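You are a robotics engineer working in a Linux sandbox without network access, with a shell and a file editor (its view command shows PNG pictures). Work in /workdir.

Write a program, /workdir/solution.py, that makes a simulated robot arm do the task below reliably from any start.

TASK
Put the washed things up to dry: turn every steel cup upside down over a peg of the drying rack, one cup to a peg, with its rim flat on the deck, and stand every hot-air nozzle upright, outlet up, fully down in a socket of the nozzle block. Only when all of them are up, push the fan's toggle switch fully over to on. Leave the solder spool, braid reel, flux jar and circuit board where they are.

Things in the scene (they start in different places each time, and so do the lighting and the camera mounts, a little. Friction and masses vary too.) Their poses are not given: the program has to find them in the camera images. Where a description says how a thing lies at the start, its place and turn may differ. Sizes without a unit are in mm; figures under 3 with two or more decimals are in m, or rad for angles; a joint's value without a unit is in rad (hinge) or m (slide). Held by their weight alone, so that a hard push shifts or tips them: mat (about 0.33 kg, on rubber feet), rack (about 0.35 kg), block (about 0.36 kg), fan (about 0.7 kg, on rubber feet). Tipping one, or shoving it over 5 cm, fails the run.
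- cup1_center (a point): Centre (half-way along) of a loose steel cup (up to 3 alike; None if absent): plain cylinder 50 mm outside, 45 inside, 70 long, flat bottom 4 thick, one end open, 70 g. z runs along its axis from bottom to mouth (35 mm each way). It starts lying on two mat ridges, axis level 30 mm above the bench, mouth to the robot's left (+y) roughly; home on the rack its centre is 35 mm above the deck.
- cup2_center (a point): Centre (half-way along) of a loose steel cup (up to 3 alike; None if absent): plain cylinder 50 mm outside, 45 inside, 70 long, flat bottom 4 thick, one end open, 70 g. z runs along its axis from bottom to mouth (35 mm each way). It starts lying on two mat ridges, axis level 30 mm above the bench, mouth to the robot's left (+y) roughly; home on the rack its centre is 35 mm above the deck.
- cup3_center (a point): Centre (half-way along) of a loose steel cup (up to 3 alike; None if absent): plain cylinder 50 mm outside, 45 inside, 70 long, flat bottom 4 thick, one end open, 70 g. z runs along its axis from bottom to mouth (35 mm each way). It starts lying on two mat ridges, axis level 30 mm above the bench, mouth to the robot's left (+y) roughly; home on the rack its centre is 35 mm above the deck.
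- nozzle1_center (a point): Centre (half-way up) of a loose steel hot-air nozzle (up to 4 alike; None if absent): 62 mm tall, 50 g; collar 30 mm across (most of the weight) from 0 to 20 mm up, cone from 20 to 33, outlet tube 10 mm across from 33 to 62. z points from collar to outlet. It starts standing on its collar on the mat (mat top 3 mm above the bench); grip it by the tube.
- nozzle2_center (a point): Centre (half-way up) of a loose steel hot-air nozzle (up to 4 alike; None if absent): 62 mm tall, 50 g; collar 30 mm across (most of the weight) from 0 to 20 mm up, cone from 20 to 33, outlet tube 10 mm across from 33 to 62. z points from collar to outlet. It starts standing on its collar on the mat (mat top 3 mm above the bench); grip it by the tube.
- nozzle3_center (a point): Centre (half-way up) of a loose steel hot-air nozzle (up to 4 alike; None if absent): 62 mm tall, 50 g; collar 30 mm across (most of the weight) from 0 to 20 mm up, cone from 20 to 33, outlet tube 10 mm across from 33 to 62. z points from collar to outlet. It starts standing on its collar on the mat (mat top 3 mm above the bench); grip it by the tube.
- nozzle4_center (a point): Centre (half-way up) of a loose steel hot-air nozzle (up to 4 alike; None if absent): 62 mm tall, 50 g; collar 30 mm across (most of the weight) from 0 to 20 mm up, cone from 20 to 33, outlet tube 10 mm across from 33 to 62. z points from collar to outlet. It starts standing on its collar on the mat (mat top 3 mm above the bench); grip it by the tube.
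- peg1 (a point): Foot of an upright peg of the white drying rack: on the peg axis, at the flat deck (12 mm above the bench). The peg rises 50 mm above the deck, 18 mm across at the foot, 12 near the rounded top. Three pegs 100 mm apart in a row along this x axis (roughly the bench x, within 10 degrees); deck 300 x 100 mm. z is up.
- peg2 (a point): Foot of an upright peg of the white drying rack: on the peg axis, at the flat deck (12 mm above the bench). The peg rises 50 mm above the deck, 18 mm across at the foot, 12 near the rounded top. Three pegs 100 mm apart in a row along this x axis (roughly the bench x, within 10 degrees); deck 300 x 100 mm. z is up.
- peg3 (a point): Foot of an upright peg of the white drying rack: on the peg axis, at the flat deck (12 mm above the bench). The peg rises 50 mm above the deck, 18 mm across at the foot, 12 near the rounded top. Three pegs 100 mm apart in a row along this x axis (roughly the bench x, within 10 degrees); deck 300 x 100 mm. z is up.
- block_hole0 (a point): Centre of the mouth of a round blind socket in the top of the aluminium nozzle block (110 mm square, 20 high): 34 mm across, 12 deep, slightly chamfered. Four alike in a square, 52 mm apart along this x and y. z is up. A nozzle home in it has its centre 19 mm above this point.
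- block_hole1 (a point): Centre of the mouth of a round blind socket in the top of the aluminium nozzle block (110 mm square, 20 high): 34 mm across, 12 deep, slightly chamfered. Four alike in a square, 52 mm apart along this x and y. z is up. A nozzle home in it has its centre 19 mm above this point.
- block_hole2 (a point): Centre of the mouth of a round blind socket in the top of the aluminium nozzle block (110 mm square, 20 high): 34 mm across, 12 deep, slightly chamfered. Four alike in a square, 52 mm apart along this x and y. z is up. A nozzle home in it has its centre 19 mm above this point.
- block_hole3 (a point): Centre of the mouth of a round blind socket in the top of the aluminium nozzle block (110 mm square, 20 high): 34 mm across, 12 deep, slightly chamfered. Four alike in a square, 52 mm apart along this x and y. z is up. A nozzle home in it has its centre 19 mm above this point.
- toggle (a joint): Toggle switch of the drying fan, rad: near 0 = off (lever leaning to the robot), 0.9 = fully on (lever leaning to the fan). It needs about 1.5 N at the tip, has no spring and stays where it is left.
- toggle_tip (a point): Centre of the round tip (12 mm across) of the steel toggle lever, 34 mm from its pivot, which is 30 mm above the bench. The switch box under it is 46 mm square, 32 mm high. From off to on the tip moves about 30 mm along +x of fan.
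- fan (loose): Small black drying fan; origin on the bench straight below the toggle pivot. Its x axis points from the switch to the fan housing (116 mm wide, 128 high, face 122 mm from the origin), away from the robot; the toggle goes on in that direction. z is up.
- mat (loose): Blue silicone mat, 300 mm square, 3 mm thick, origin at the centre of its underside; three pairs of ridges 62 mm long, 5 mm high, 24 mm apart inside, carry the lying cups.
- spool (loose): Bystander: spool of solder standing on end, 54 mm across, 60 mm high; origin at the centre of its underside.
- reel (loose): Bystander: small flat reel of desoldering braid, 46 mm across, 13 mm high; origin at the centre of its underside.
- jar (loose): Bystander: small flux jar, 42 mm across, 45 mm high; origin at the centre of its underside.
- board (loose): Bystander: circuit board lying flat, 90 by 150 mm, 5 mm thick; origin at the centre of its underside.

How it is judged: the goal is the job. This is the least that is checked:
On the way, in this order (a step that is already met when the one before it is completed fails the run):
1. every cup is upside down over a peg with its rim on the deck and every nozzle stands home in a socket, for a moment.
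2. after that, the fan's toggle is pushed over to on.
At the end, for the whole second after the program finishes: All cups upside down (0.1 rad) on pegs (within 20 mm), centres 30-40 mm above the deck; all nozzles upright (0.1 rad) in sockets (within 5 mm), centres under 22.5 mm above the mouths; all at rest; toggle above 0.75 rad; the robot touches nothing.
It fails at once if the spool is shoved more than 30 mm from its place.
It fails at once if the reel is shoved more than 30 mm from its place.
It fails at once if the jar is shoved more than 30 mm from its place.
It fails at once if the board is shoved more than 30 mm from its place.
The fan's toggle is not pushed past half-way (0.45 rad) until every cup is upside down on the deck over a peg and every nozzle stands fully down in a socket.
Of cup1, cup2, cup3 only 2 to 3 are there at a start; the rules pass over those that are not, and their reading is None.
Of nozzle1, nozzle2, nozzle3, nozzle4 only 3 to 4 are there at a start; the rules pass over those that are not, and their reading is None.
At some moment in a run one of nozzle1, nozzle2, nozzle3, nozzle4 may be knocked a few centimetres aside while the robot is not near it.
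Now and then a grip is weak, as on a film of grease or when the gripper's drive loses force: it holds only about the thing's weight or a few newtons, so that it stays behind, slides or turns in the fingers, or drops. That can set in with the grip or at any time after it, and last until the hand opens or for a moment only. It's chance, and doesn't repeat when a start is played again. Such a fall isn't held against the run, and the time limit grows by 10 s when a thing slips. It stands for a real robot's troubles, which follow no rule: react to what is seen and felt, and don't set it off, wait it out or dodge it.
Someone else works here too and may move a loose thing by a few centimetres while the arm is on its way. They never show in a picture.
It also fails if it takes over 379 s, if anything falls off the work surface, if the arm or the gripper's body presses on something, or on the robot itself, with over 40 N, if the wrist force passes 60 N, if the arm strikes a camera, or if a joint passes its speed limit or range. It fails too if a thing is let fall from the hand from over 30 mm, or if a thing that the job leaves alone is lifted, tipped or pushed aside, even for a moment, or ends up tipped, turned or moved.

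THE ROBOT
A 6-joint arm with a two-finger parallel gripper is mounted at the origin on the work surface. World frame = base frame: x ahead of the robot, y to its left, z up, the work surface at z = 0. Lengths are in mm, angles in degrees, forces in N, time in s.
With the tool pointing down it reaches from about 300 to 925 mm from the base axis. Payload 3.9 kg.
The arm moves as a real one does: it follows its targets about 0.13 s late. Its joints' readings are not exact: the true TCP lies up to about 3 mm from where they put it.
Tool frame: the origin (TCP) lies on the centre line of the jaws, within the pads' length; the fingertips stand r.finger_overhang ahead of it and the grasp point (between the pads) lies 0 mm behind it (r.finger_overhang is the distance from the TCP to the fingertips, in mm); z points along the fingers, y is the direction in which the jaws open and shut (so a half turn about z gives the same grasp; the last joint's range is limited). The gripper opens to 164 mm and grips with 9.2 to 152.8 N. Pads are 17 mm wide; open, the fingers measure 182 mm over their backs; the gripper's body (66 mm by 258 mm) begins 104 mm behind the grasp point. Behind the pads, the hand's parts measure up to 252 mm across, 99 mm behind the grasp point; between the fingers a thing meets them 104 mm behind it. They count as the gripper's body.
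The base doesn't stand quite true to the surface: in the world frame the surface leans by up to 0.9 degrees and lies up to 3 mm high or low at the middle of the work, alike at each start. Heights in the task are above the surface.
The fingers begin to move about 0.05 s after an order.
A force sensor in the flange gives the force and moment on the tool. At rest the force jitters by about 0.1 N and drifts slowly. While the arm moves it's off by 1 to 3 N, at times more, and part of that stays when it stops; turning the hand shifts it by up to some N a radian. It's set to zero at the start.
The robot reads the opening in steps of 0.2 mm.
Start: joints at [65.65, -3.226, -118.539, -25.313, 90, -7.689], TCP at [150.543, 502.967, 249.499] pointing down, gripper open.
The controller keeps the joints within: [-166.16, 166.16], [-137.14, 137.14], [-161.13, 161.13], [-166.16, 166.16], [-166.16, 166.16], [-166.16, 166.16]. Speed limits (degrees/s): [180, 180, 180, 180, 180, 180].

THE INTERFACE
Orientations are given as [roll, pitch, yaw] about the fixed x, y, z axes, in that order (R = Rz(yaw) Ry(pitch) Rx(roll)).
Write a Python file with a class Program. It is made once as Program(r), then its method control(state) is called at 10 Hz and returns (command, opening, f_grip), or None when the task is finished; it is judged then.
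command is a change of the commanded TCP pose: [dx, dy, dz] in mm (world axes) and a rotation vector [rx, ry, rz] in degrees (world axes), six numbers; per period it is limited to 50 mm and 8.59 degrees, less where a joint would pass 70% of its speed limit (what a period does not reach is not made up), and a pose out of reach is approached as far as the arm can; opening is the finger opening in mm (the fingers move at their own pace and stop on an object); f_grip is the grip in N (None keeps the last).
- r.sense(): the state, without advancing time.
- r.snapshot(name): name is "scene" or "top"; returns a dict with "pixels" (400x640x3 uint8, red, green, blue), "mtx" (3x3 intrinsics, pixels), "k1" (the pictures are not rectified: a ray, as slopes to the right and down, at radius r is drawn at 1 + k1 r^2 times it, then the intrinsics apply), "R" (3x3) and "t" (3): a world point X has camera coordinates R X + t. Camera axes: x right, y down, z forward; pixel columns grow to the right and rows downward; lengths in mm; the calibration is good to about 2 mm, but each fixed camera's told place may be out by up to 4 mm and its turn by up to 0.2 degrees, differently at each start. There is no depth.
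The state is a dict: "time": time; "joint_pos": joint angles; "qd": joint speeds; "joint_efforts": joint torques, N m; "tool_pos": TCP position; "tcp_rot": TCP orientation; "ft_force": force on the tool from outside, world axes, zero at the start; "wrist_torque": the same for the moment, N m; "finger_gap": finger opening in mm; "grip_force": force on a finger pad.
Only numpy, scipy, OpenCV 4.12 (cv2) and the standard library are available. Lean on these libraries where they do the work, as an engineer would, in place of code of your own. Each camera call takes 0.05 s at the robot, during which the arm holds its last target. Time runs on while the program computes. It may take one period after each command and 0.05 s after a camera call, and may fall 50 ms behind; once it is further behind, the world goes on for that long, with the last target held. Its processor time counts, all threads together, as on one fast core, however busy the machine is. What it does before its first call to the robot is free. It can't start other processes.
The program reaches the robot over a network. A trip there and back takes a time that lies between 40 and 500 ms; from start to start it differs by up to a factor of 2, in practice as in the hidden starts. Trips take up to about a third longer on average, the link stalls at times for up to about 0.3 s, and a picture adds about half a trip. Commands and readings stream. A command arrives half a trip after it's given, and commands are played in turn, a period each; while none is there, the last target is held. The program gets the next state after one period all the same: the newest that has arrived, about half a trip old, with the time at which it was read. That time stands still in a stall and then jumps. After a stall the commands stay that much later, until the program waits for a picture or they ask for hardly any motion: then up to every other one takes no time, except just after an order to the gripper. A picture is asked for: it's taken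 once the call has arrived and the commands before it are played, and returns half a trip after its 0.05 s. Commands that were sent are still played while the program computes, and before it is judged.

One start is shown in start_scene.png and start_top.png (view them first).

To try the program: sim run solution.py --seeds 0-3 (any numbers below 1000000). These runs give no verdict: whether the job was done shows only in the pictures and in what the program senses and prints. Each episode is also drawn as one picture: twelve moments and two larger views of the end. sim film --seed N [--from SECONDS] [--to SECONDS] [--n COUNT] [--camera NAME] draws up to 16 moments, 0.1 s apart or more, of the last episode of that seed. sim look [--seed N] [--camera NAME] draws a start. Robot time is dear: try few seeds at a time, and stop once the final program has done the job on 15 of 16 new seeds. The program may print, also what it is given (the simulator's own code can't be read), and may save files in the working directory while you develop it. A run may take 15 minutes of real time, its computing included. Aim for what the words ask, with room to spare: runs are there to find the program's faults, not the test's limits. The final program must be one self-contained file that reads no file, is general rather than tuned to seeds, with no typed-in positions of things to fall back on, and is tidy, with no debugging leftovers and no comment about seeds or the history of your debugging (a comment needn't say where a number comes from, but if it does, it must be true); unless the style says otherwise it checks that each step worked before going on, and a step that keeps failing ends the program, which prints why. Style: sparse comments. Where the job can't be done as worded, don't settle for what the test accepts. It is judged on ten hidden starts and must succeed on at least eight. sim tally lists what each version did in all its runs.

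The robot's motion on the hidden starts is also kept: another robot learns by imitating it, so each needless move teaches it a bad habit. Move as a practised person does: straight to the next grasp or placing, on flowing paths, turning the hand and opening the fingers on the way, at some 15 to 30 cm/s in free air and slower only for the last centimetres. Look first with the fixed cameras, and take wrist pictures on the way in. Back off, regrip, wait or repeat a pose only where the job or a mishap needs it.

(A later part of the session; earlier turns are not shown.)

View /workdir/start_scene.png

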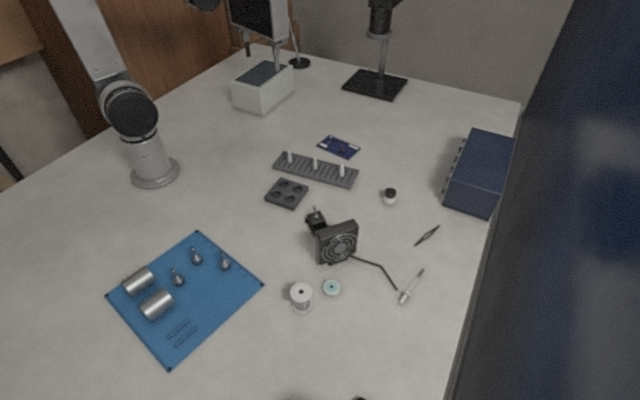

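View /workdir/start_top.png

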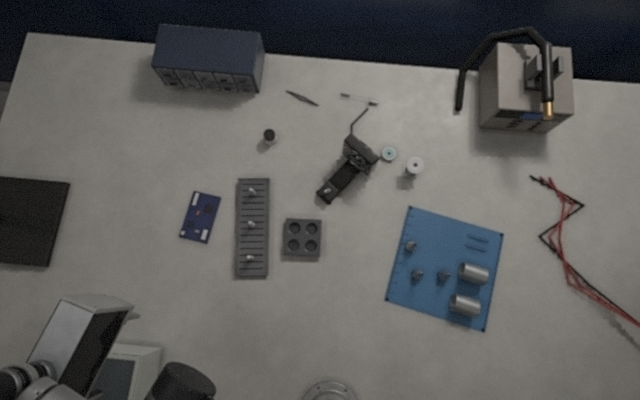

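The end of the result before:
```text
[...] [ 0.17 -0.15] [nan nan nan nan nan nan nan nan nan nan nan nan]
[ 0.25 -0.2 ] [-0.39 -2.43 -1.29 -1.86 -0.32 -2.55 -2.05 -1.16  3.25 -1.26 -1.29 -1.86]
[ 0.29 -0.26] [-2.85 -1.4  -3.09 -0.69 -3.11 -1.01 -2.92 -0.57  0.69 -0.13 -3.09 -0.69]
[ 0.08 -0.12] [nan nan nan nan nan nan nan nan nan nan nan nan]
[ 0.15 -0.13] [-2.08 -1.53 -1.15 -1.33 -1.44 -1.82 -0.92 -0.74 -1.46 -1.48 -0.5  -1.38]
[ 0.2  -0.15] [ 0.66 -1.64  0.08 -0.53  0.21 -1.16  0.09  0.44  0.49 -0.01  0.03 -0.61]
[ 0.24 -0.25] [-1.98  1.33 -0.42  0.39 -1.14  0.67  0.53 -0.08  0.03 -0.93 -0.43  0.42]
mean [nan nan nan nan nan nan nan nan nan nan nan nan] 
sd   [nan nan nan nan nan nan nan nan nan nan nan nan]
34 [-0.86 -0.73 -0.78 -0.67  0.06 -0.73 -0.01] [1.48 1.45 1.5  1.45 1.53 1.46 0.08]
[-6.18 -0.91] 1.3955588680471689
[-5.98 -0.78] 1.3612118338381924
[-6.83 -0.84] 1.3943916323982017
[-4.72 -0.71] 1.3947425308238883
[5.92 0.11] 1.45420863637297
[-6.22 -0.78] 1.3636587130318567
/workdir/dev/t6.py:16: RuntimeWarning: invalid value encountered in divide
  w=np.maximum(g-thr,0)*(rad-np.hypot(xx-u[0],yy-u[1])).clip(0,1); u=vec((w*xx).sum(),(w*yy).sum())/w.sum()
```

```bash
cd /workdir; cat dev/p1.py
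```

```bash
cd /workdir; cat dev/p2.py
```

```bash
cd /workdir; cat dev/wrap.py; cat dev/lever.py; cat dev/tl.py; cat dev/show.py; cat dev/t6.py; ls data data/*/; sim tally
```

```text
"""Puts the cups on the rack and the nozzles in the block, then switches the fan on.

Works in the bench frame, in mm and degrees. A hand pose is (x, y, z, yaw, lean): the jaws
always open along a level line. A thing's pose is (x, y, z, heading, pitch) of its own z axis.
"""
import copy
from dataclasses import dataclass

import cv2
import numpy as np
from scipy.ndimage import maximum_filter, minimum_filter1d
from scipy.spatial.transform import Rotation
from scipy.special import ndtr

cv2.setNumThreads(1)
UP = np.array([0., 0., 1.])


class Stop(Exception):
    pass


def vec(*a):
    return np.array(a, float)


def rot(axes, *angles):
    return Rotation.from_euler(axes, angles if len(angles) > 1 else angles[0], degrees=True).as_matrix()


def wrap(a, period=360.):
    return (a + period / 2) % period - period / 2


def azimuth(v):
    return np.degrees(np.arctan2(v[1], v[0]))


def heading(a):
    return vec(np.cos(np.radians(a)), np.sin(np.radians(a)), 0)


def dist(a, b):
    return float(np.hypot(a[0] - b[0], a[1] - b[1]))


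def frame(pose):
    (ca, cb), (sa, sb) = np.cos(np.radians(pose[3:5])), np.sin(np.radians(pose[3:5]))
    return np.array([[ca * cb, -sa, ca * sb], [sa * cb, ca, sa * sb], [-sb, 0, cb]])


def placed(pose, points):
    return np.asarray(points, float) @ frame(pose).T + pose[:3]


def hand_frame(pose):
    return frame(pose) * (1, -1, -1)


# ---------------------------------------------------------------- arm

# How the bench lies under the arm and how the joints misread, measured by touch and with the cameras.
BENCH_R, BENCH_T = rot('xy', -.29, -.065), vec(0, 0, -.4)
JOINT_ERROR = vec(.02, .08, -.08, .02, -.14, -.23)
# Link lengths, fitted to the arm's own joint and pose readings.
SHOULDER, SIDE, UPPER, FORE, WRIST, TOOL = 273.52, 70.23, 422.98, 355.59, 222.64, 294.29
JOINT_RANGE = vec(166.16, 137.14, 161.13, 166.16, 166.16, 166.16)


def joints_for(pose):
    """Joint angles for a hand pose, NaN if out of reach."""
    R = BENCH_R @ hand_frame(pose)
    w = BENCH_R @ pose[:3] + BENCH_T - TOOL * R[:, 2]
    with np.errstate(invalid='ignore'):
        radial = np.sqrt(w[0] ** 2 + w[1] ** 2 - SIDE ** 2)
        q1 = np.arctan2(w[1], w[0]) - np.arctan2(SIDE, radial)
        M = frame(vec(0, 0, 0, -np.degrees(q1), 0)) @ R * (1, -1, -1)
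        pitch, roll = np.arctan2(M[0, 2], M[2, 2]), -np.arcsin(M[1, 2])
        a, b = radial - WRIST * np.cos(pitch), w[2] - SHOULDER + WRIST * np.sin(pitch)
        bend = np.arccos((a * a + b * b - UPPER ** 2 - FORE ** 2) / (2 * UPPER * FORE))
        q2 = np.arctan2(a, b) - np.arctan2(FORE * np.sin(bend), UPPER + FORE * np.cos(bend))
    return np.degrees([q1, q2, -bend, pitch + np.pi / 2 - q2 - bend, roll + np.pi / 2,
                       -np.arctan2(M[1, 0], M[1, 1])])


def arm_chain(q):
    """Shoulder, elbow, end of the forearm, wrist, the sideways axis and the tool's frame, in the robot's frame."""
    q1, q2, q3, q4, q5, q6 = q
    upper, fore, last = (frame(vec(0, 0, 0, q1, pitch)) for pitch in (q2, q2 - q3, q2 - q3 + q4 - 90))
    elbow = SHOULDER * UP + UPPER * upper[:, 2]
    end = elbow + FORE * fore[:, 2]
    wrist = end + SIDE * last[:, 1] + WRIST * last[:, 0]
    return SHOULDER * UP, elbow, end, wrist, last[:, 1], last @ rot('zx', -q6, q5 - 90) * (1, -1, -1)


def tool_for(q):
    *_, wrist, _, R = arm_chain(q)
    return R, wrist + TOOL * R[:, 2]


def true_hand(readings):
    R, p = tool_for(readings + JOINT_ERROR)
    return BENCH_R.T @ R, (p - BENCH_T) @ BENCH_R


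def arm_links(q):
    """Rough capsules (start, end, radius) round the links."""
    shoulder, elbow, end, wrist, side, R = arm_chain(q)
    return [(vec(0, 0, 0), shoulder, 90), (shoulder, elbow, 110), (elbow, end, 62),
            (elbow - 90 * side, elbow + 90 * side, 72), (end - 50 * side, end + 90 * side, 62),
            (end + SIDE * side, wrist, 45), (wrist + 45 * R[:, 2], wrist - 55 * R[:, 2], 42)]


# ---------------------------------------------------------------- shapes

def box(xs, ys, zs):
    return np.array([(x, y, z) for x in xs for y in ys for z in zs], float)


def turned(*rings, at=(0, 0)):
    a = np.linspace(0, 2 * np.pi, 24, endpoint=False)
    return np.vstack([np.c_[at[0] + r * np.cos(a), at[1] + r * np.sin(a), np.full(24, z)] for z, r in rings])


def rectangle(xs, ys, z):
    return box(xs, ys, [z])[[0, 2, 3, 1]]


@dataclass
class Shape:
    solids: list            # convex pieces, whose joint silhouette is an edge
    lines: list = ()        # closed lines on top faces that are edges too
    posts: list = ()        # convex pieces that stand out against the rest
    spacing: float = 1.2    # pixels between edge samples


PEGS = [vec(x, 0, 12) for x in (-100, 0, 100)]
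SOCKETS = [vec(x, y, 20) for x in (-26, 26) for y in (-26, 26)]
CUP = Shape([turned((-35, 25), (35, 25))])
NOZZLE = Shape([turned((-31, 15), (-11, 15), (2, 5)), turned((2, 5), (31, 5))], spacing=.8)
MAT = Shape([box((-150, 150), (-150, 150), (1, 3))], spacing=3)
RACK = Shape([box((-150, 150), (-50, 50), (2, 12))], [rectangle((-150, 150), (-50, 50), 12)],
             [turned((12, 9), (58, 6), at=p) for p in PEGS], spacing=2)
BLOCK = Shape([box((-55, 55), (-55, 55), (0, 20))],
              [rectangle((-55, 55), (-55, 55), 20)] + [turned((20, 17.5), at=s) for s in SOCKETS])
FAN = Shape([box((-29, 130), (-28, 28), (1, 12)), box((-23, 23), (-23, 23), (8, 32)),
             box((122, 152), (-58, 58), (13, 128))], [rectangle((-23, 23), (-23, 23), 32)], spacing=1.5)
FIXTURES = {'mat': MAT, 'rack': RACK, 'block': BLOCK, 'fan': FAN}
# What stands out from the mat's blue in a standing nozzle: its sides mirror the mat.
NOZZLE_SHOULDER = Shape([turned((-13, 14))], spacing=.6)
HAND_BODY = box((-34, 34), (-130, 130), (-246, -104))
FRAME = 7.5, 7.
PANEL = vec(32.5, 120.3, -241.4, -121.5)      # the dark side panels of the hand: half-widths and ends


def fingers(gap):
    return [np.vstack([box((-9, 9), (s * gap / 2, s * (gap / 2 + 8)), [11]),
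                       box((-11, 11), (s * gap / 2, s * (gap / 2 + 14)), [-104])]) for s in (-1, 1)]


# ---------------------------------------------------------------- seeing

class Camera:
    def __init__(self, shot):
        self.K, self.k1 = shot['mtx'], shot['k1']
        self.told_R = shot['R'] @ BENCH_R
        self.told_at = BENCH_R.T @ (-shot['R'].T @ shot['t'] - BENCH_T)
        self.correct(np.zeros(6))

    def correct(self, error):
        self.R = self.told_R @ Rotation.from_rotvec(error[3:]).as_matrix()
        self.at = self.told_at - error[:3]

    def project(self, X):
        P = (np.asarray(X) - self.at) @ self.R.T
        u = P[..., :2] / np.maximum(P[..., 2:], 50)
        u = u * (1 + self.k1 * np.minimum((u * u).sum(-1, keepdims=True), 2))
        return u * np.diag(self.K)[:2] + self.K[:2, 2]

    def jacobian(self, X):
        return (self.project(X + np.eye(3)) - self.project(X)).T

    def error_jacobian(self, X):
        return self.jacobian(X) @ np.c_[np.eye(3), np.cross(np.eye(3), X - self.at).T]

    def ground(self, pixel, z):
        u = cv2.undistortPoints(np.reshape(pixel, (1, 1, 2)).astype(float), self.K, vec(self.k1, 0, 0, 0))
        ray = self.R.T @ np.append(u, 1)
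        return self.at + ray * (z - self.at[2]) / ray[2]

    def hull(self, points):
        return cv2.convexHull(self.project(points).astype(np.float32))[:, 0]

    def mask(self, solids, grow=0):
        m = np.zeros((400, 640), np.uint8)
        for s in solids:
            cv2.fillConvexPoly(m, np.int32(self.hull(s) * 16), 1, shift=4)
        return cv2.dilate(m, np.ones((2 * grow + 1,) * 2, np.uint8)) if grow else m

    def robot_mask(self, q, hand=None, gap=0, links=slice(None)):
        m = self.mask([] if hand is None else [s @ hand[0].T + hand[1] for s in [HAND_BODY] + fingers(gap)], 1)
        for a, b, radius in arm_links(q)[links]:
            ends = (np.linspace(a, b, 5) - BENCH_T) @ BENCH_R
            u, width = np.int32(self.project(ends)), 2 * radius * self.K[0, 0] / ((ends - self.at) @ self.R[2])
            for i in range(4):
                cv2.line(m, u[i], u[i + 1], 1, int(np.clip(width[i:i + 2].max(), 1, 300)))
        return m


def sample(image, u):
    u = np.asarray(u, np.float32)
    return cv2.remap(image, u if u.ndim == 3 else u[None], None, cv2.INTER_LINEAR)


class View:
    """One picture, as brightness, blueness and their gradients, and what the robot hides in it."""

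    def __init__(self, camera, pixels, hidden):
        self.camera, self.hidden = camera, hidden
        rgb = pixels.astype(np.float32)
        rgb /= np.median(rgb[120:330:4, 180:460:4], axis=(0, 1))
        self.grey = cv2.GaussianBlur(cv2.cvtColor(rgb, cv2.COLOR_RGB2GRAY), (0, 0), .6)
        self.blue = cv2.GaussianBlur(rgb[..., 2] - rgb[..., 0], (0, 0), .6)
        self.strange = None
        self.slopes = cv2.merge([cv2.Scharr(c, -1, dx, 1 - dx, scale=k / 32)
                                 for c, k in ((self.grey, 1), (self.blue, 1.3)) for dx in (1, 0)])

    def blueness(self):
        return self.blue / (cv2.GaussianBlur(self.grey, (0, 0), 1.3) + .05)


def trace(camera, loop, spacing):
    """Evenly spaced pixels along a closed 3D line, and its normals there."""
    u = camera.project(np.vstack([loop, loop[:1]]))
    step = np.diff(u, axis=0)
    s = np.r_[0, np.cumsum(np.hypot(*step.T) + 1e-9)]
    at = (np.arange(n := max(int(s[-1] / spacing), 6)) + .5) * s[-1] / n
    i = np.searchsorted(s, at) - 1
    along = step[i] / np.diff(s)[i, None]
    X = loop[i] + (np.roll(loop, -1, 0)[i] - loop[i]) * ((at - s[i]) / np.diff(s)[i])[:, None]
    return camera.project(X), along[:, ::-1] * (1, -1)


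def outline(camera, shape, pose):
    """Pixels and outward normals of the edges that a shape shows."""
    solids = [placed(pose, s) for s in shape.solids]
    flat = [camera.project(s).astype(np.float32) for s in solids]
    rims = [cv2.convexHull(f, returnPoints=False)[:, 0] for f in flat]
    parts = [trace(camera, placed(pose, line), shape.spacing) for line in shape.lines]
    for post in (placed(pose, p) for p in shape.posts):
        parts.append(trace(camera, post[cv2.convexHull(camera.project(post).astype(np.float32), returnPoints=False)[:, 0]], .7))
    for i, solid in enumerate(solids):
        u, n = trace(camera, solid[rims[i]], shape.spacing)
        for j in set(range(len(solids))) - {i}:
            out = np.array([cv2.pointPolygonTest(flat[j][rims[j]], p, False) < 0 for p in (u + .3 * n).tolist()], bool)
            u, n = u[out], n[out]
        parts.append((u, n))
    return [np.vstack(p) for p in zip(*parts)]


def unhidden(hidden, u):
    x, y = np.round(u).astype(int).transpose(-1, *range(u.ndim - 1))
    return (x > 0) & (x < 639) & (y > 0) & (y < 399) & (hidden[y.clip(0, 399), x.clip(0, 639)] == 0)


def edge_scores(views, shape, pose, shifts):
    """For each shift of the shape: how well its edges show, 0 to 1, and the share of them in sight."""
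    total, seen, count = 0., 0., 0
    for view in views:
        u, n = outline(view.camera, shape, pose)
        u = u + (shifts @ view.camera.jacobian(pose[:3]).T)[:, None]
        g, (nx, ny) = sample(view.slopes, u), n.T.astype(np.float32)
        across = np.hypot(g[..., 0] * nx + g[..., 1] * ny, g[..., 2] * nx + g[..., 3] * ny)
        along = np.hypot(g[..., 0] * ny - g[..., 1] * nx, g[..., 2] * ny - g[..., 3] * nx)
        e = np.maximum(across - .7 * along, 0)
        e = e / (e + .05)
        if view.strange is not None:
            e = .6 * e + .5 * sample(view.strange, u - 1.5 * n) - .25 * sample(view.strange, u + 2.5 * n)
        ok = unhidden(view.hidden, u)
        total, seen, count = total + (ok * e).sum(1), seen + ok.sum(1), count + len(n)
    return total / np.maximum(seen, .3 * count), seen / count


def grid(span, step, axes=np.eye(3)[:2]):
    r = np.arange(-round(span / step), round(span / step) + 1) * step
    return np.stack(np.meshgrid(*[r] * len(axes)), -1).reshape(-1, len(axes)) @ axes


@dataclass
class Fit:
    pose: np.ndarray
    score: float
    seen: float


def search(views, shape, pose, shifts, turns=(0,)):
    fits = []
    for turn in turns:
        p = pose + vec(0, 0, 0, turn, 0)
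        score, seen = edge_scores(views, shape, p, shifts)
        i = score.argmax()
        fits.append(Fit(p + np.r_[shifts[i], 0, 0], score[i], seen[i]))
    return max(fits, key=lambda f: f.score)


def fit(views, shape, pose, span=6., turn=0., turn_step=2.):
    """Best pose on the same level within span mm and turn degrees."""
    best = search(views, shape, pose, grid(span, 2), np.arange(-turn, turn + .01, turn_step))
    for step, k in ((.7, .5), (.2, .25)):
        best = search(views, shape, best.pose, grid(3 * step, step), turn_step * k * vec(-1, 0, 1) if turn else (0,))
    return best


def plan_view(camera, image, z, cell):
    """The picture laid on a level plane over the arm's work area, and the cells' places."""
    X = np.stack(np.meshgrid(np.arange(150, 980, cell), np.arange(-700, 620, cell), [z], indexing='ij'), -1)[:, :, 0]
    return sample(image, camera.project(X)), X.astype(float)


def find_dark(view, patches, z, yaws, avoid):
    """Rough pose of a thing darker than the bench; patches are (shade, outline), painted in turn."""
    cell = 5
    bench = cv2.morphologyEx(view.grey, cv2.MORPH_CLOSE, np.ones((61, 61), np.uint8))
    shade = np.where(avoid | view.hidden, 1, view.grey / bench).astype(np.float32)
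    plan, X = plan_view(view.camera, shade, z, cell)
    half = int(max(np.hypot(*p[:, :2].T).max() for _, p in patches) / cell) + 1
    best = (-1, None)
    for yaw in yaws:
        template = np.zeros((2 * half + 1,) * 2, np.float32)
        for value, points in patches:
            p = placed(vec(0, 0, 0, yaw, 0), points)[:, 1::-1] / cell + half
            cv2.fillConvexPoly(template, np.int32(p * 16), value, shift=4)
        used = template > 0
        template[used] -= template[used].mean()
        template /= np.linalg.norm(template)
        w = used.astype(np.float32) / used.sum()
        spread = cv2.filter2D(plan * plan, -1, w) - cv2.filter2D(plan, -1, w) ** 2
        match = cv2.filter2D(plan, -1, template) / np.sqrt((np.maximum(spread, 0) + .003) * used.sum())
        i = np.unravel_index(match.argmax(), match.shape)
        if match[i] > best[0]:
            best = match[i], vec(*X[i][:2], 0, yaw, 0)
    return best


def find_mat(view):
    mask = (view.blueness() > .16).astype(np.uint8)
    plan, X = plan_view(view.camera, cv2.morphologyEx(mask, cv2.MORPH_OPEN, np.ones((3, 3), np.uint8)), 3, 3)
    for contour in cv2.findContours(plan, cv2.RETR_EXTERNAL, cv2.CHAIN_APPROX_SIMPLE)[0]:
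        centre, size, angle = cv2.minAreaRect(X[contour[:, 0, 1], contour[:, 0, 0], :2].astype(np.float32))
        if np.abs(np.subtract(size, 300)).max() < 25:
            return vec(*centre, 0, wrap(angle, 90), 0)
    raise Stop('cannot find the mat')


def find_fixtures(top):
    """Rough poses of the mat, rack, block and fan from the top picture."""
    found = {'mat': find_mat(top)}
    avoid = cv2.dilate((top.blueness() > .16).astype(np.uint8), np.ones((3, 3), np.uint8))
    avoid |= top.camera.mask([placed(found['mat'], MAT.solids[0])])
    looks = {
        'rack': (RACK, 12, range(-12, 13, 4), [(1, rectangle((-165, 165), (-65, 65), 0)), (.6, rectangle((-148, 148), (-48, 48), 0))]),
        'block': (BLOCK, 18, range(-40, 50, 10), [(1, rectangle((-70, 70), (-70, 70), 0)), (.5, rectangle((-54, 54), (-54, 54), 0))]
                  + [(.3, turned((0, 15), at=s)) for s in SOCKETS]),
        'fan': (FAN, 15, range(-70, 50, 6), [(1, rectangle((-50, 120), (-55, 55), 0)), (.3, rectangle((-30, 120), (-26, 26), 0)),
                                               (.35, rectangle((125, 175), (-50, 50), 0))])}
    for name, (shape, z, yaws, patches) in looks.items():
        match, found[name] = find_dark(top, patches, z, yaws, avoid)
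        if match < .55:
            raise Stop(f'cannot find the {name}')
        avoid |= top.camera.mask([placed(found[name], s) for s in shape.solids], 1)
    return found


def edge_offsets(view, corners, pieces, reach, hidden):
    """For each piece of a dark polygon's sides: its middle, its normal and how far out it really lies."""
    centre, steps, found = view.camera.project(corners.mean(0)), np.arange(-reach, reach + .01, .1), []
    for a, b in zip(corners, np.roll(corners, -1, 0)):
        for part in np.split(np.linspace(a, b, 30 * pieces + 8)[4:-4], pieces):
            u = view.camera.project(part)
            n = (u[-1] - u[0])[::-1] * (1, -1) / dist(u[-1], u[0])
            n *= np.sign(n @ (u[0] - centre))
            ok = unhidden(hidden, u - 2 * n) & unhidden(hidden, u + 2 * n)
            if ok.sum() < 10:
                continue
            slope = sample(view.slopes, u[ok] + steps[:, None, None] * n)[..., :2] @ n
            profile = np.sqrt(slope.clip(0)).mean(1) ** 2
            i = profile.argmax()
            if 8 <= i < len(steps) - 8 and profile[i] > .025:
                weight = (profile[i - 8:i + 9] - .8 * profile[i]).clip(0)
                found.append((part[ok].mean(0), n, steps[i - 8:i + 9] @ weight / weight.sum()))
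    return found


BLUR, GAMMA = 1.05, 1.


def panel_edges(view, q, hand):
    """Like edge_offsets, for the hand's side panel. Each side is two steps: panel to frame, frame to beyond."""
    cam, (R, p) = view.camera, hand
    towards = cam.at - p + 184 * R[:, 2]
    facing = towards @ R[:, 0] / np.linalg.norm(towards)
    if abs(facing) < .35:
        return []
    behind = np.linalg.norm((arm_links(q)[-2][0] - BENCH_T) @ BENCH_R - cam.at) > np.linalg.norm(towards) + 60
    hidden = np.zeros_like(view.hidden) if behind else cam.robot_mask(q, links=slice(0, -1))
    x, (y, back, front) = np.sign(facing) * PANEL[0], PANEL[1:]
    sides = [((x, -y, front), (x, y, front), (0, 0, FRAME[1])), ((x, -y, back), (x, y, back), (-2 * x, 0, 0)),
             ((x, y, back), (x, y, front), (0, FRAME[0], 0)), ((x, -y, back), (x, -y, front), (0, -FRAME[0], 0))]
    centre = cam.project(p + R @ (x, 0, -184))
    offsets, window, pieces = np.arange(-4.5, 4.51, .05), np.arange(-3, 4.6, .5), []
    for a, b, beyond in sides:
        for part in np.split(np.linspace(a, b, 68)[4:-4] @ R.T + p, 2):
            u = cam.project(part)
            n = (u[-1] - u[0])[::-1] * (1, -1) / dist(u[-1], u[0])
            n *= np.sign(n @ (u[0] - centre))
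            width = (cam.project(part + R @ beyond) - u).mean(0) @ n
            ok = unhidden(hidden, u - 4 * n) & unhidden(hidden, u + 5 * n)
            if ok.sum() < 12 or -1 < width < 1.2:
                continue
            along = np.arange(-8, 9.6, .25)
            profile = (sample(view.grey, u[ok] + along[:, None, None] * n) ** GAMMA).mean(1)
            seen = np.interp(offsets[:, None] + window, along, profile)
            basis = np.c_[np.ones(len(window)), ndtr(window / BLUR), ndtr((window - width) / BLUR) * (0 < width < 6)]
            level = seen @ np.linalg.pinv(basis).T
            misfit = np.linalg.norm(seen - level @ basis.T, axis=1) / (np.ptp(seen, axis=1) + 1e-6)
            pieces.append((part[ok].mean(0), n, np.where(np.ptp(seen, axis=1) > .06, misfit, 1), level[:, 1]))
    if len(pieces) < 4:
        return []
    shifts = grid(4, .2, np.eye(2))
    total = sum(np.interp(shifts @ n, offsets, np.where(step > .015, misfit, 1).clip(0, .25)) for _, n, misfit, step in pieces)
    shift, found = shifts[total.argmin()], []
    for X, n, misfit, step in pieces:
        i = np.where(np.abs(offsets - shift @ n) < .8, misfit, 1).argmin()
        if misfit[i] < .1 and abs(offsets[i] - shift @ n) < .7:
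            found.append((X, n, offsets[i]))
    return found


def steel_share(view, mat):
    """How much of each pixel on the mat is steel, and where that can be told."""
    on = view.camera.mask([placed(mat, rectangle((-146, 146), (-146, 146), 3))]) & (1 - view.hidden)
    # Shadows lower the plain blue and highlights the relative blue; only steel lowers both.
    lack = []
    for b in view.blue, view.blueness():
        level = cv2.morphologyEx(cv2.GaussianBlur(b, (0, 0), 1) * on, cv2.MORPH_CLOSE, np.ones((31, 31), np.uint8))
        lack.append(1 - b / np.maximum(level, .05))
    return np.minimum(*lack).clip(0, 1) * on, on


def fit_steel(view, steel, shape, pose, turns=(0,)):
    """Best pose nearby by the steel's outline against the mat."""
    share, on = steel
    smooth, inner = cv2.GaussianBlur(share, (0, 0), 1), cv2.erode(on, np.ones((3, 3), np.uint8))
    slopes = cv2.merge([cv2.Scharr(smooth, -1, dx, 1 - dx, scale=-1 / 32) * inner for dx in (1, 0)])
    for shifts, tries in (grid(9, 1.5), turns), (grid(1.5, .25), (0,)):
        fits = []
        for turn in tries:
            p = pose + vec(0, 0, 0, turn, 0)
            u, n = outline(view.camera, shape, p)
            flux = (sample(slopes, u + (shifts @ view.camera.jacobian(p[:3]).T)[:, None]) * n).sum(-1).mean(1)
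            fits.append(Fit(p + np.r_[shifts[flux.argmax()], 0, 0], flux.max(), unhidden(1 - inner, u).mean()))
        best = max(fits, key=lambda f: f.score)
        pose = best.pose
    return best


def things_on_mat(top, mat):
    """Lying cups and standing nozzles, as (shape, pose)."""
    steel = steel_share(top, mat)
    share, found = steel[0].copy(), []
    plan, X = plan_view(top.camera, share, 30, 2)
    depth = 2 * cv2.distanceTransform((plan > .5).astype(np.uint8), cv2.DIST_L2, 5)
    count, labels, stats, _ = cv2.connectedComponentsWithStats((depth > 14).astype(np.uint8))
    for i in range(1, count):
        if stats[i, cv2.CC_STAT_AREA] > 60:
            pose = fit_steel(top, steel, CUP, vec(*X[labels == i].mean(0), mat[3] + 90, 90)).pose
            share[top.camera.mask([placed(pose, CUP.solids[0])], 2) > 0] = 0
            found.append((CUP, pose))
    plan, X = plan_view(top.camera, cv2.GaussianBlur(share, (0, 0), 2), 21, 2)
    for x, y, _ in X[(plan == maximum_filter(plan, 17)) & (plan > .22)]:
        found.append((NOZZLE, fit_steel(top, steel, NOZZLE_SHOULDER, vec(x, y, 34, 0, 0)).pose))
    return found


def edge_patch(view, hidden, pose, corners, margin, cell):
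    """A level patch of the picture, in a thing's frame, as edge directions that ignore which side is bright."""
    low, high = corners.min(0), corners.max(0)
    axes = [np.arange(a - margin, b + margin, cell) for a, b in zip(low[:2], high[:2])]
    u = view.camera.project(placed(pose, np.stack(np.meshgrid(*axes, [high[2]], indexing='ij'), -1)[:, :, 0]))
    g = sample(view.slopes, u)
    g, ok = g[..., 0] + 1j * g[..., 1], unhidden(hidden, u)
    g = ok * g * g / (np.abs(g) ** 2 + .04 ** 2)
    return np.float32(np.dstack([g.real, g.imag])), np.float32(ok)


def track(first, was, view, hidden, pose, corners, reach, turns):
    """Where a flat thing that stood at was in the first picture is now, near pose."""
    cell, fits = 2, []
    old, old_ok = edge_patch(first, first.hidden, was, corners, 8, cell)
    energy = (old ** 2).sum(-1)
    for turn in turns:
        p = pose + vec(0, 0, 0, turn, 0)
        new, ok = edge_patch(view, hidden, p, corners, 8 + reach, cell)
        seen = cv2.matchTemplate(ok, energy, cv2.TM_CCORR)
        match = cv2.matchTemplate(new, old, cv2.TM_CCORR) / np.sqrt(
            np.maximum(seen, .4 * energy.sum()) * (cv2.matchTemplate((new ** 2).sum(-1), old_ok, cv2.TM_CCORR) + 1))
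        i, j = np.add(np.unravel_index(match[1:-1, 1:-1].argmax(), np.subtract(match.shape, 2)), 1)
        peak = [k + np.clip((a - c) / min(2 * (a + c) - 4 * b, -1e-9), -1, 1)
                for k, (a, b, c) in ((i, match[i - 1:i + 2, j]), (j, match[i, j - 1:j + 2]))]
        fits.append(Fit(vec(*placed(p, np.r_[cell * np.array(peak) - reach, 0]), *p[3:]), match[i, j], seen[i, j] / energy.sum()))
    return max(fits, key=lambda f: f.score)


def changes(view, first, mat, known):
    """A view of what is new since the first picture, with the known solids left out."""
    new = copy.copy(view)
    share, on = steel_share(view, mat)
    ratio = np.log((view.grey + .1) / (first.grey + .1))
    # Broad changes are the arm's shadow.
    light = cv2.resize(cv2.medianBlur((128 + 100 * ratio[::2, ::2]).clip(0, 255).astype(np.uint8), 25), (640, 400))
    light = (light.astype(np.float32) - 128) / 100
    plain = (first.hidden | on) == 0
    new.strange = np.where(plain, np.abs(ratio - light) / .3 + np.abs(view.blue - first.blue) / .25, 1.5 * share).clip(0, 1)
    new.slopes = view.slopes - first.slopes * (plain * np.exp(light))[..., None]
    new.hidden = view.hidden | view.camera.mask(known, 1)
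    return new


class Calibration:
    """Kalman filter for both cameras' errors, from the mat seen by both and from the hand's panels."""

    def __init__(self, cameras):
        self.cameras = cameras
        self.error, self.cov = np.zeros(12), np.diag(np.tile([2.3] * 3 + [.0018] * 3, 2) ** 2)

    def row(self, camera, X, direction):
        h = np.zeros((2, 6))
        h[self.cameras.index(camera)] = direction @ camera.error_jacobian(X)
        return h.ravel()

    def update(self, rows, spread, noise):
        """Rows are (camera terms, nuisance terms, pixels); returns the nuisance estimate."""
        H, N, z = map(np.array, zip(*rows))
        C = np.diag(np.square(spread))
        S = H @ self.cov @ H.T + N @ C @ N.T + noise ** 2 * np.eye(len(z))
        w = np.linalg.solve(S, z)
        if z @ w > 25 + 3 * len(z):
            return np.zeros(len(spread))
        self.error += self.cov @ H.T @ w
        self.cov -= self.cov @ H.T @ np.linalg.solve(S, H @ self.cov)
        for camera, e in zip(self.cameras, self.error.reshape(2, 6)):
            camera.correct(e)
        return C @ N.T @ w

    def use_mat(self, views, poses):
        rows, mat = [], poses[0]
        for k, (view, pose) in enumerate(zip(views, poses)):
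            cam = view.camera
            for X, n, out in edge_offsets(view, placed(pose, rectangle((-150, 150), (-150, 150), 2)), 2, 3, view.hidden):
                common, J = placed(mat, (X - pose[:3]) @ frame(pose)), n @ cam.jacobian(X)
                rows.append((self.row(cam, X, n), [*J[:2], J @ np.cross(UP, common - mat[:3]), k, 1 - k],
                             out + n @ (cam.project(X) - cam.project(common))))
        x, y, turn, *_ = self.update(rows, [20, 20, .2, .17, .17], .13)
        return mat + vec(x, y, 0, np.degrees(turn), 0)

    def use_block(self, poses):
        rows = [(self.row(cam, pose[:3] + 20 * UP, d), (d @ cam.jacobian(pose[:3]))[:2],
                 d @ (cam.project(pose[:3] + 20 * UP) - cam.project(poses[0][:3] + 20 * UP)))
                for cam, pose in zip(self.cameras, poses) for d in np.eye(2)]
        self.update(rows, [20, 20], .25)

    def use_hand(self, view, q, hand):
        cam, edges = view.camera, panel_edges(view, q, hand)
        if len(edges) >= 3:
            self.update([(self.row(cam, X, n), [*(n @ cam.jacobian(X)), 1], out) for X, n, out in edges],
                        [.5, .5, .5, .15], .2)


# ---------------------------------------------------------------- moving

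SPEED, TURN_SPEED, JOINT_SPEED, ACCELERATION = 280., 72., 95., 650.
METRIC = vec(1, 1, 1, 2.5, 2.5)


def reachable(pose, margin=5.):
    q = joints_for(pose)
    return bool((np.abs(q) < JOINT_RANGE - margin).all() and 20 < q[4] < 160)


def unwound(pose):
    """The same pose, its yaw counted as the last joint has to turn."""
    q = joints_for(pose)
    return vec(*pose[:3], q[0] - q[5] + wrap(pose[3] - q[0] + q[5]), pose[4])


def bend(a, corner, b):
    t = np.linspace(0, 1, 14)[:, None]
    return (1 - t) ** 2 * a + 2 * t * (1 - t) * corner + t * t * b


def raised(pose, z):
    return vec(*pose[:2], z, *pose[3:])


def arch(start, goal, clear, level):
    """Straight up to the height clear, then over at the height level and down to the goal."""
    a, b = raised(start, max(level, start[2])), raised(goal, max(level, goal[2]))
    cut = min(.5, 130 / max(np.linalg.norm((b - a) * METRIC), 1))
    path = np.vstack([start, bend(raised(start, max(clear, start[2])), a, a + cut * (b - a))[:-1],
                      np.linspace(a + cut * (b - a), b - cut * (b - a), 30)[:-1], bend(b - cut * (b - a), b, goal)])
    # Swing wide of the arm's own base.
    radius = np.hypot(*path[:, :2].T)
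    t = (path - start)[:, :2] @ (goal - start)[:2] / max(dist(goal, start), 1) ** 2
    lack = max(min(430, radius[0], radius[-1]) - radius.min(), 0)
    path[:, :2] *= (1 + lack * 4 * t * (1 - t) / radius)[:, None]
    return path


def timed(path, speed=SPEED):
    """The poses, one a period, that run along a path. speed may be a function of the poses."""
    s = np.r_[0, np.cumsum(np.linalg.norm(np.diff(path, axis=0) * METRIC, axis=1) + 1e-9)]
    at = np.linspace(0, s[-1], int(np.clip(s[-1] / .7, 8, 130)))
    ds, P = at[1], np.column_stack([np.interp(at, s, c) for c in path.T])
    Q = np.array([joints_for(p) for p in P])
    if not (np.abs(Q) < JOINT_RANGE - 1).all() or np.abs(np.diff(Q, axis=0)).max() > 60:
        raise Stop('a move would leave the range of a joint')
    rate = np.gradient(P, ds, axis=0)
    curve = np.linalg.norm(np.gradient(rate * METRIC, ds, axis=0), axis=1)
    v = 1 / np.max([np.linalg.norm(rate[:, :3], axis=1) / (speed(P) if callable(speed) else speed),
                    np.hypot(*rate[:, 3:].T) / TURN_SPEED, np.sqrt(curve / (1.5 * ACCELERATION)) + 1e-4,
                    np.abs(np.gradient(Q, ds, axis=0)).max(1) / JOINT_SPEED], axis=0)
    v = minimum_filter1d(v, 3)
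    v[[0, -1]] = 0
    v = np.sqrt((v ** 2 + 2 * ACCELERATION * np.abs(at - at[:, None])).min(1))
    t = np.r_[0, np.cumsum(2 * ds / (v[1:] + v[:-1]))]
    ticks = np.linspace(0, t[-1], int(t[-1] / .1) + 2)
    i = np.searchsorted(t, ticks).clip(1, len(t) - 1) - 1
    dt = ticks - t[i]
    gone = at[i] + v[i] * dt + (v[i + 1] - v[i]) / np.diff(t)[i] * dt * dt / 2
    return np.column_stack([np.interp(gone, s, c) for c in path.T])
```

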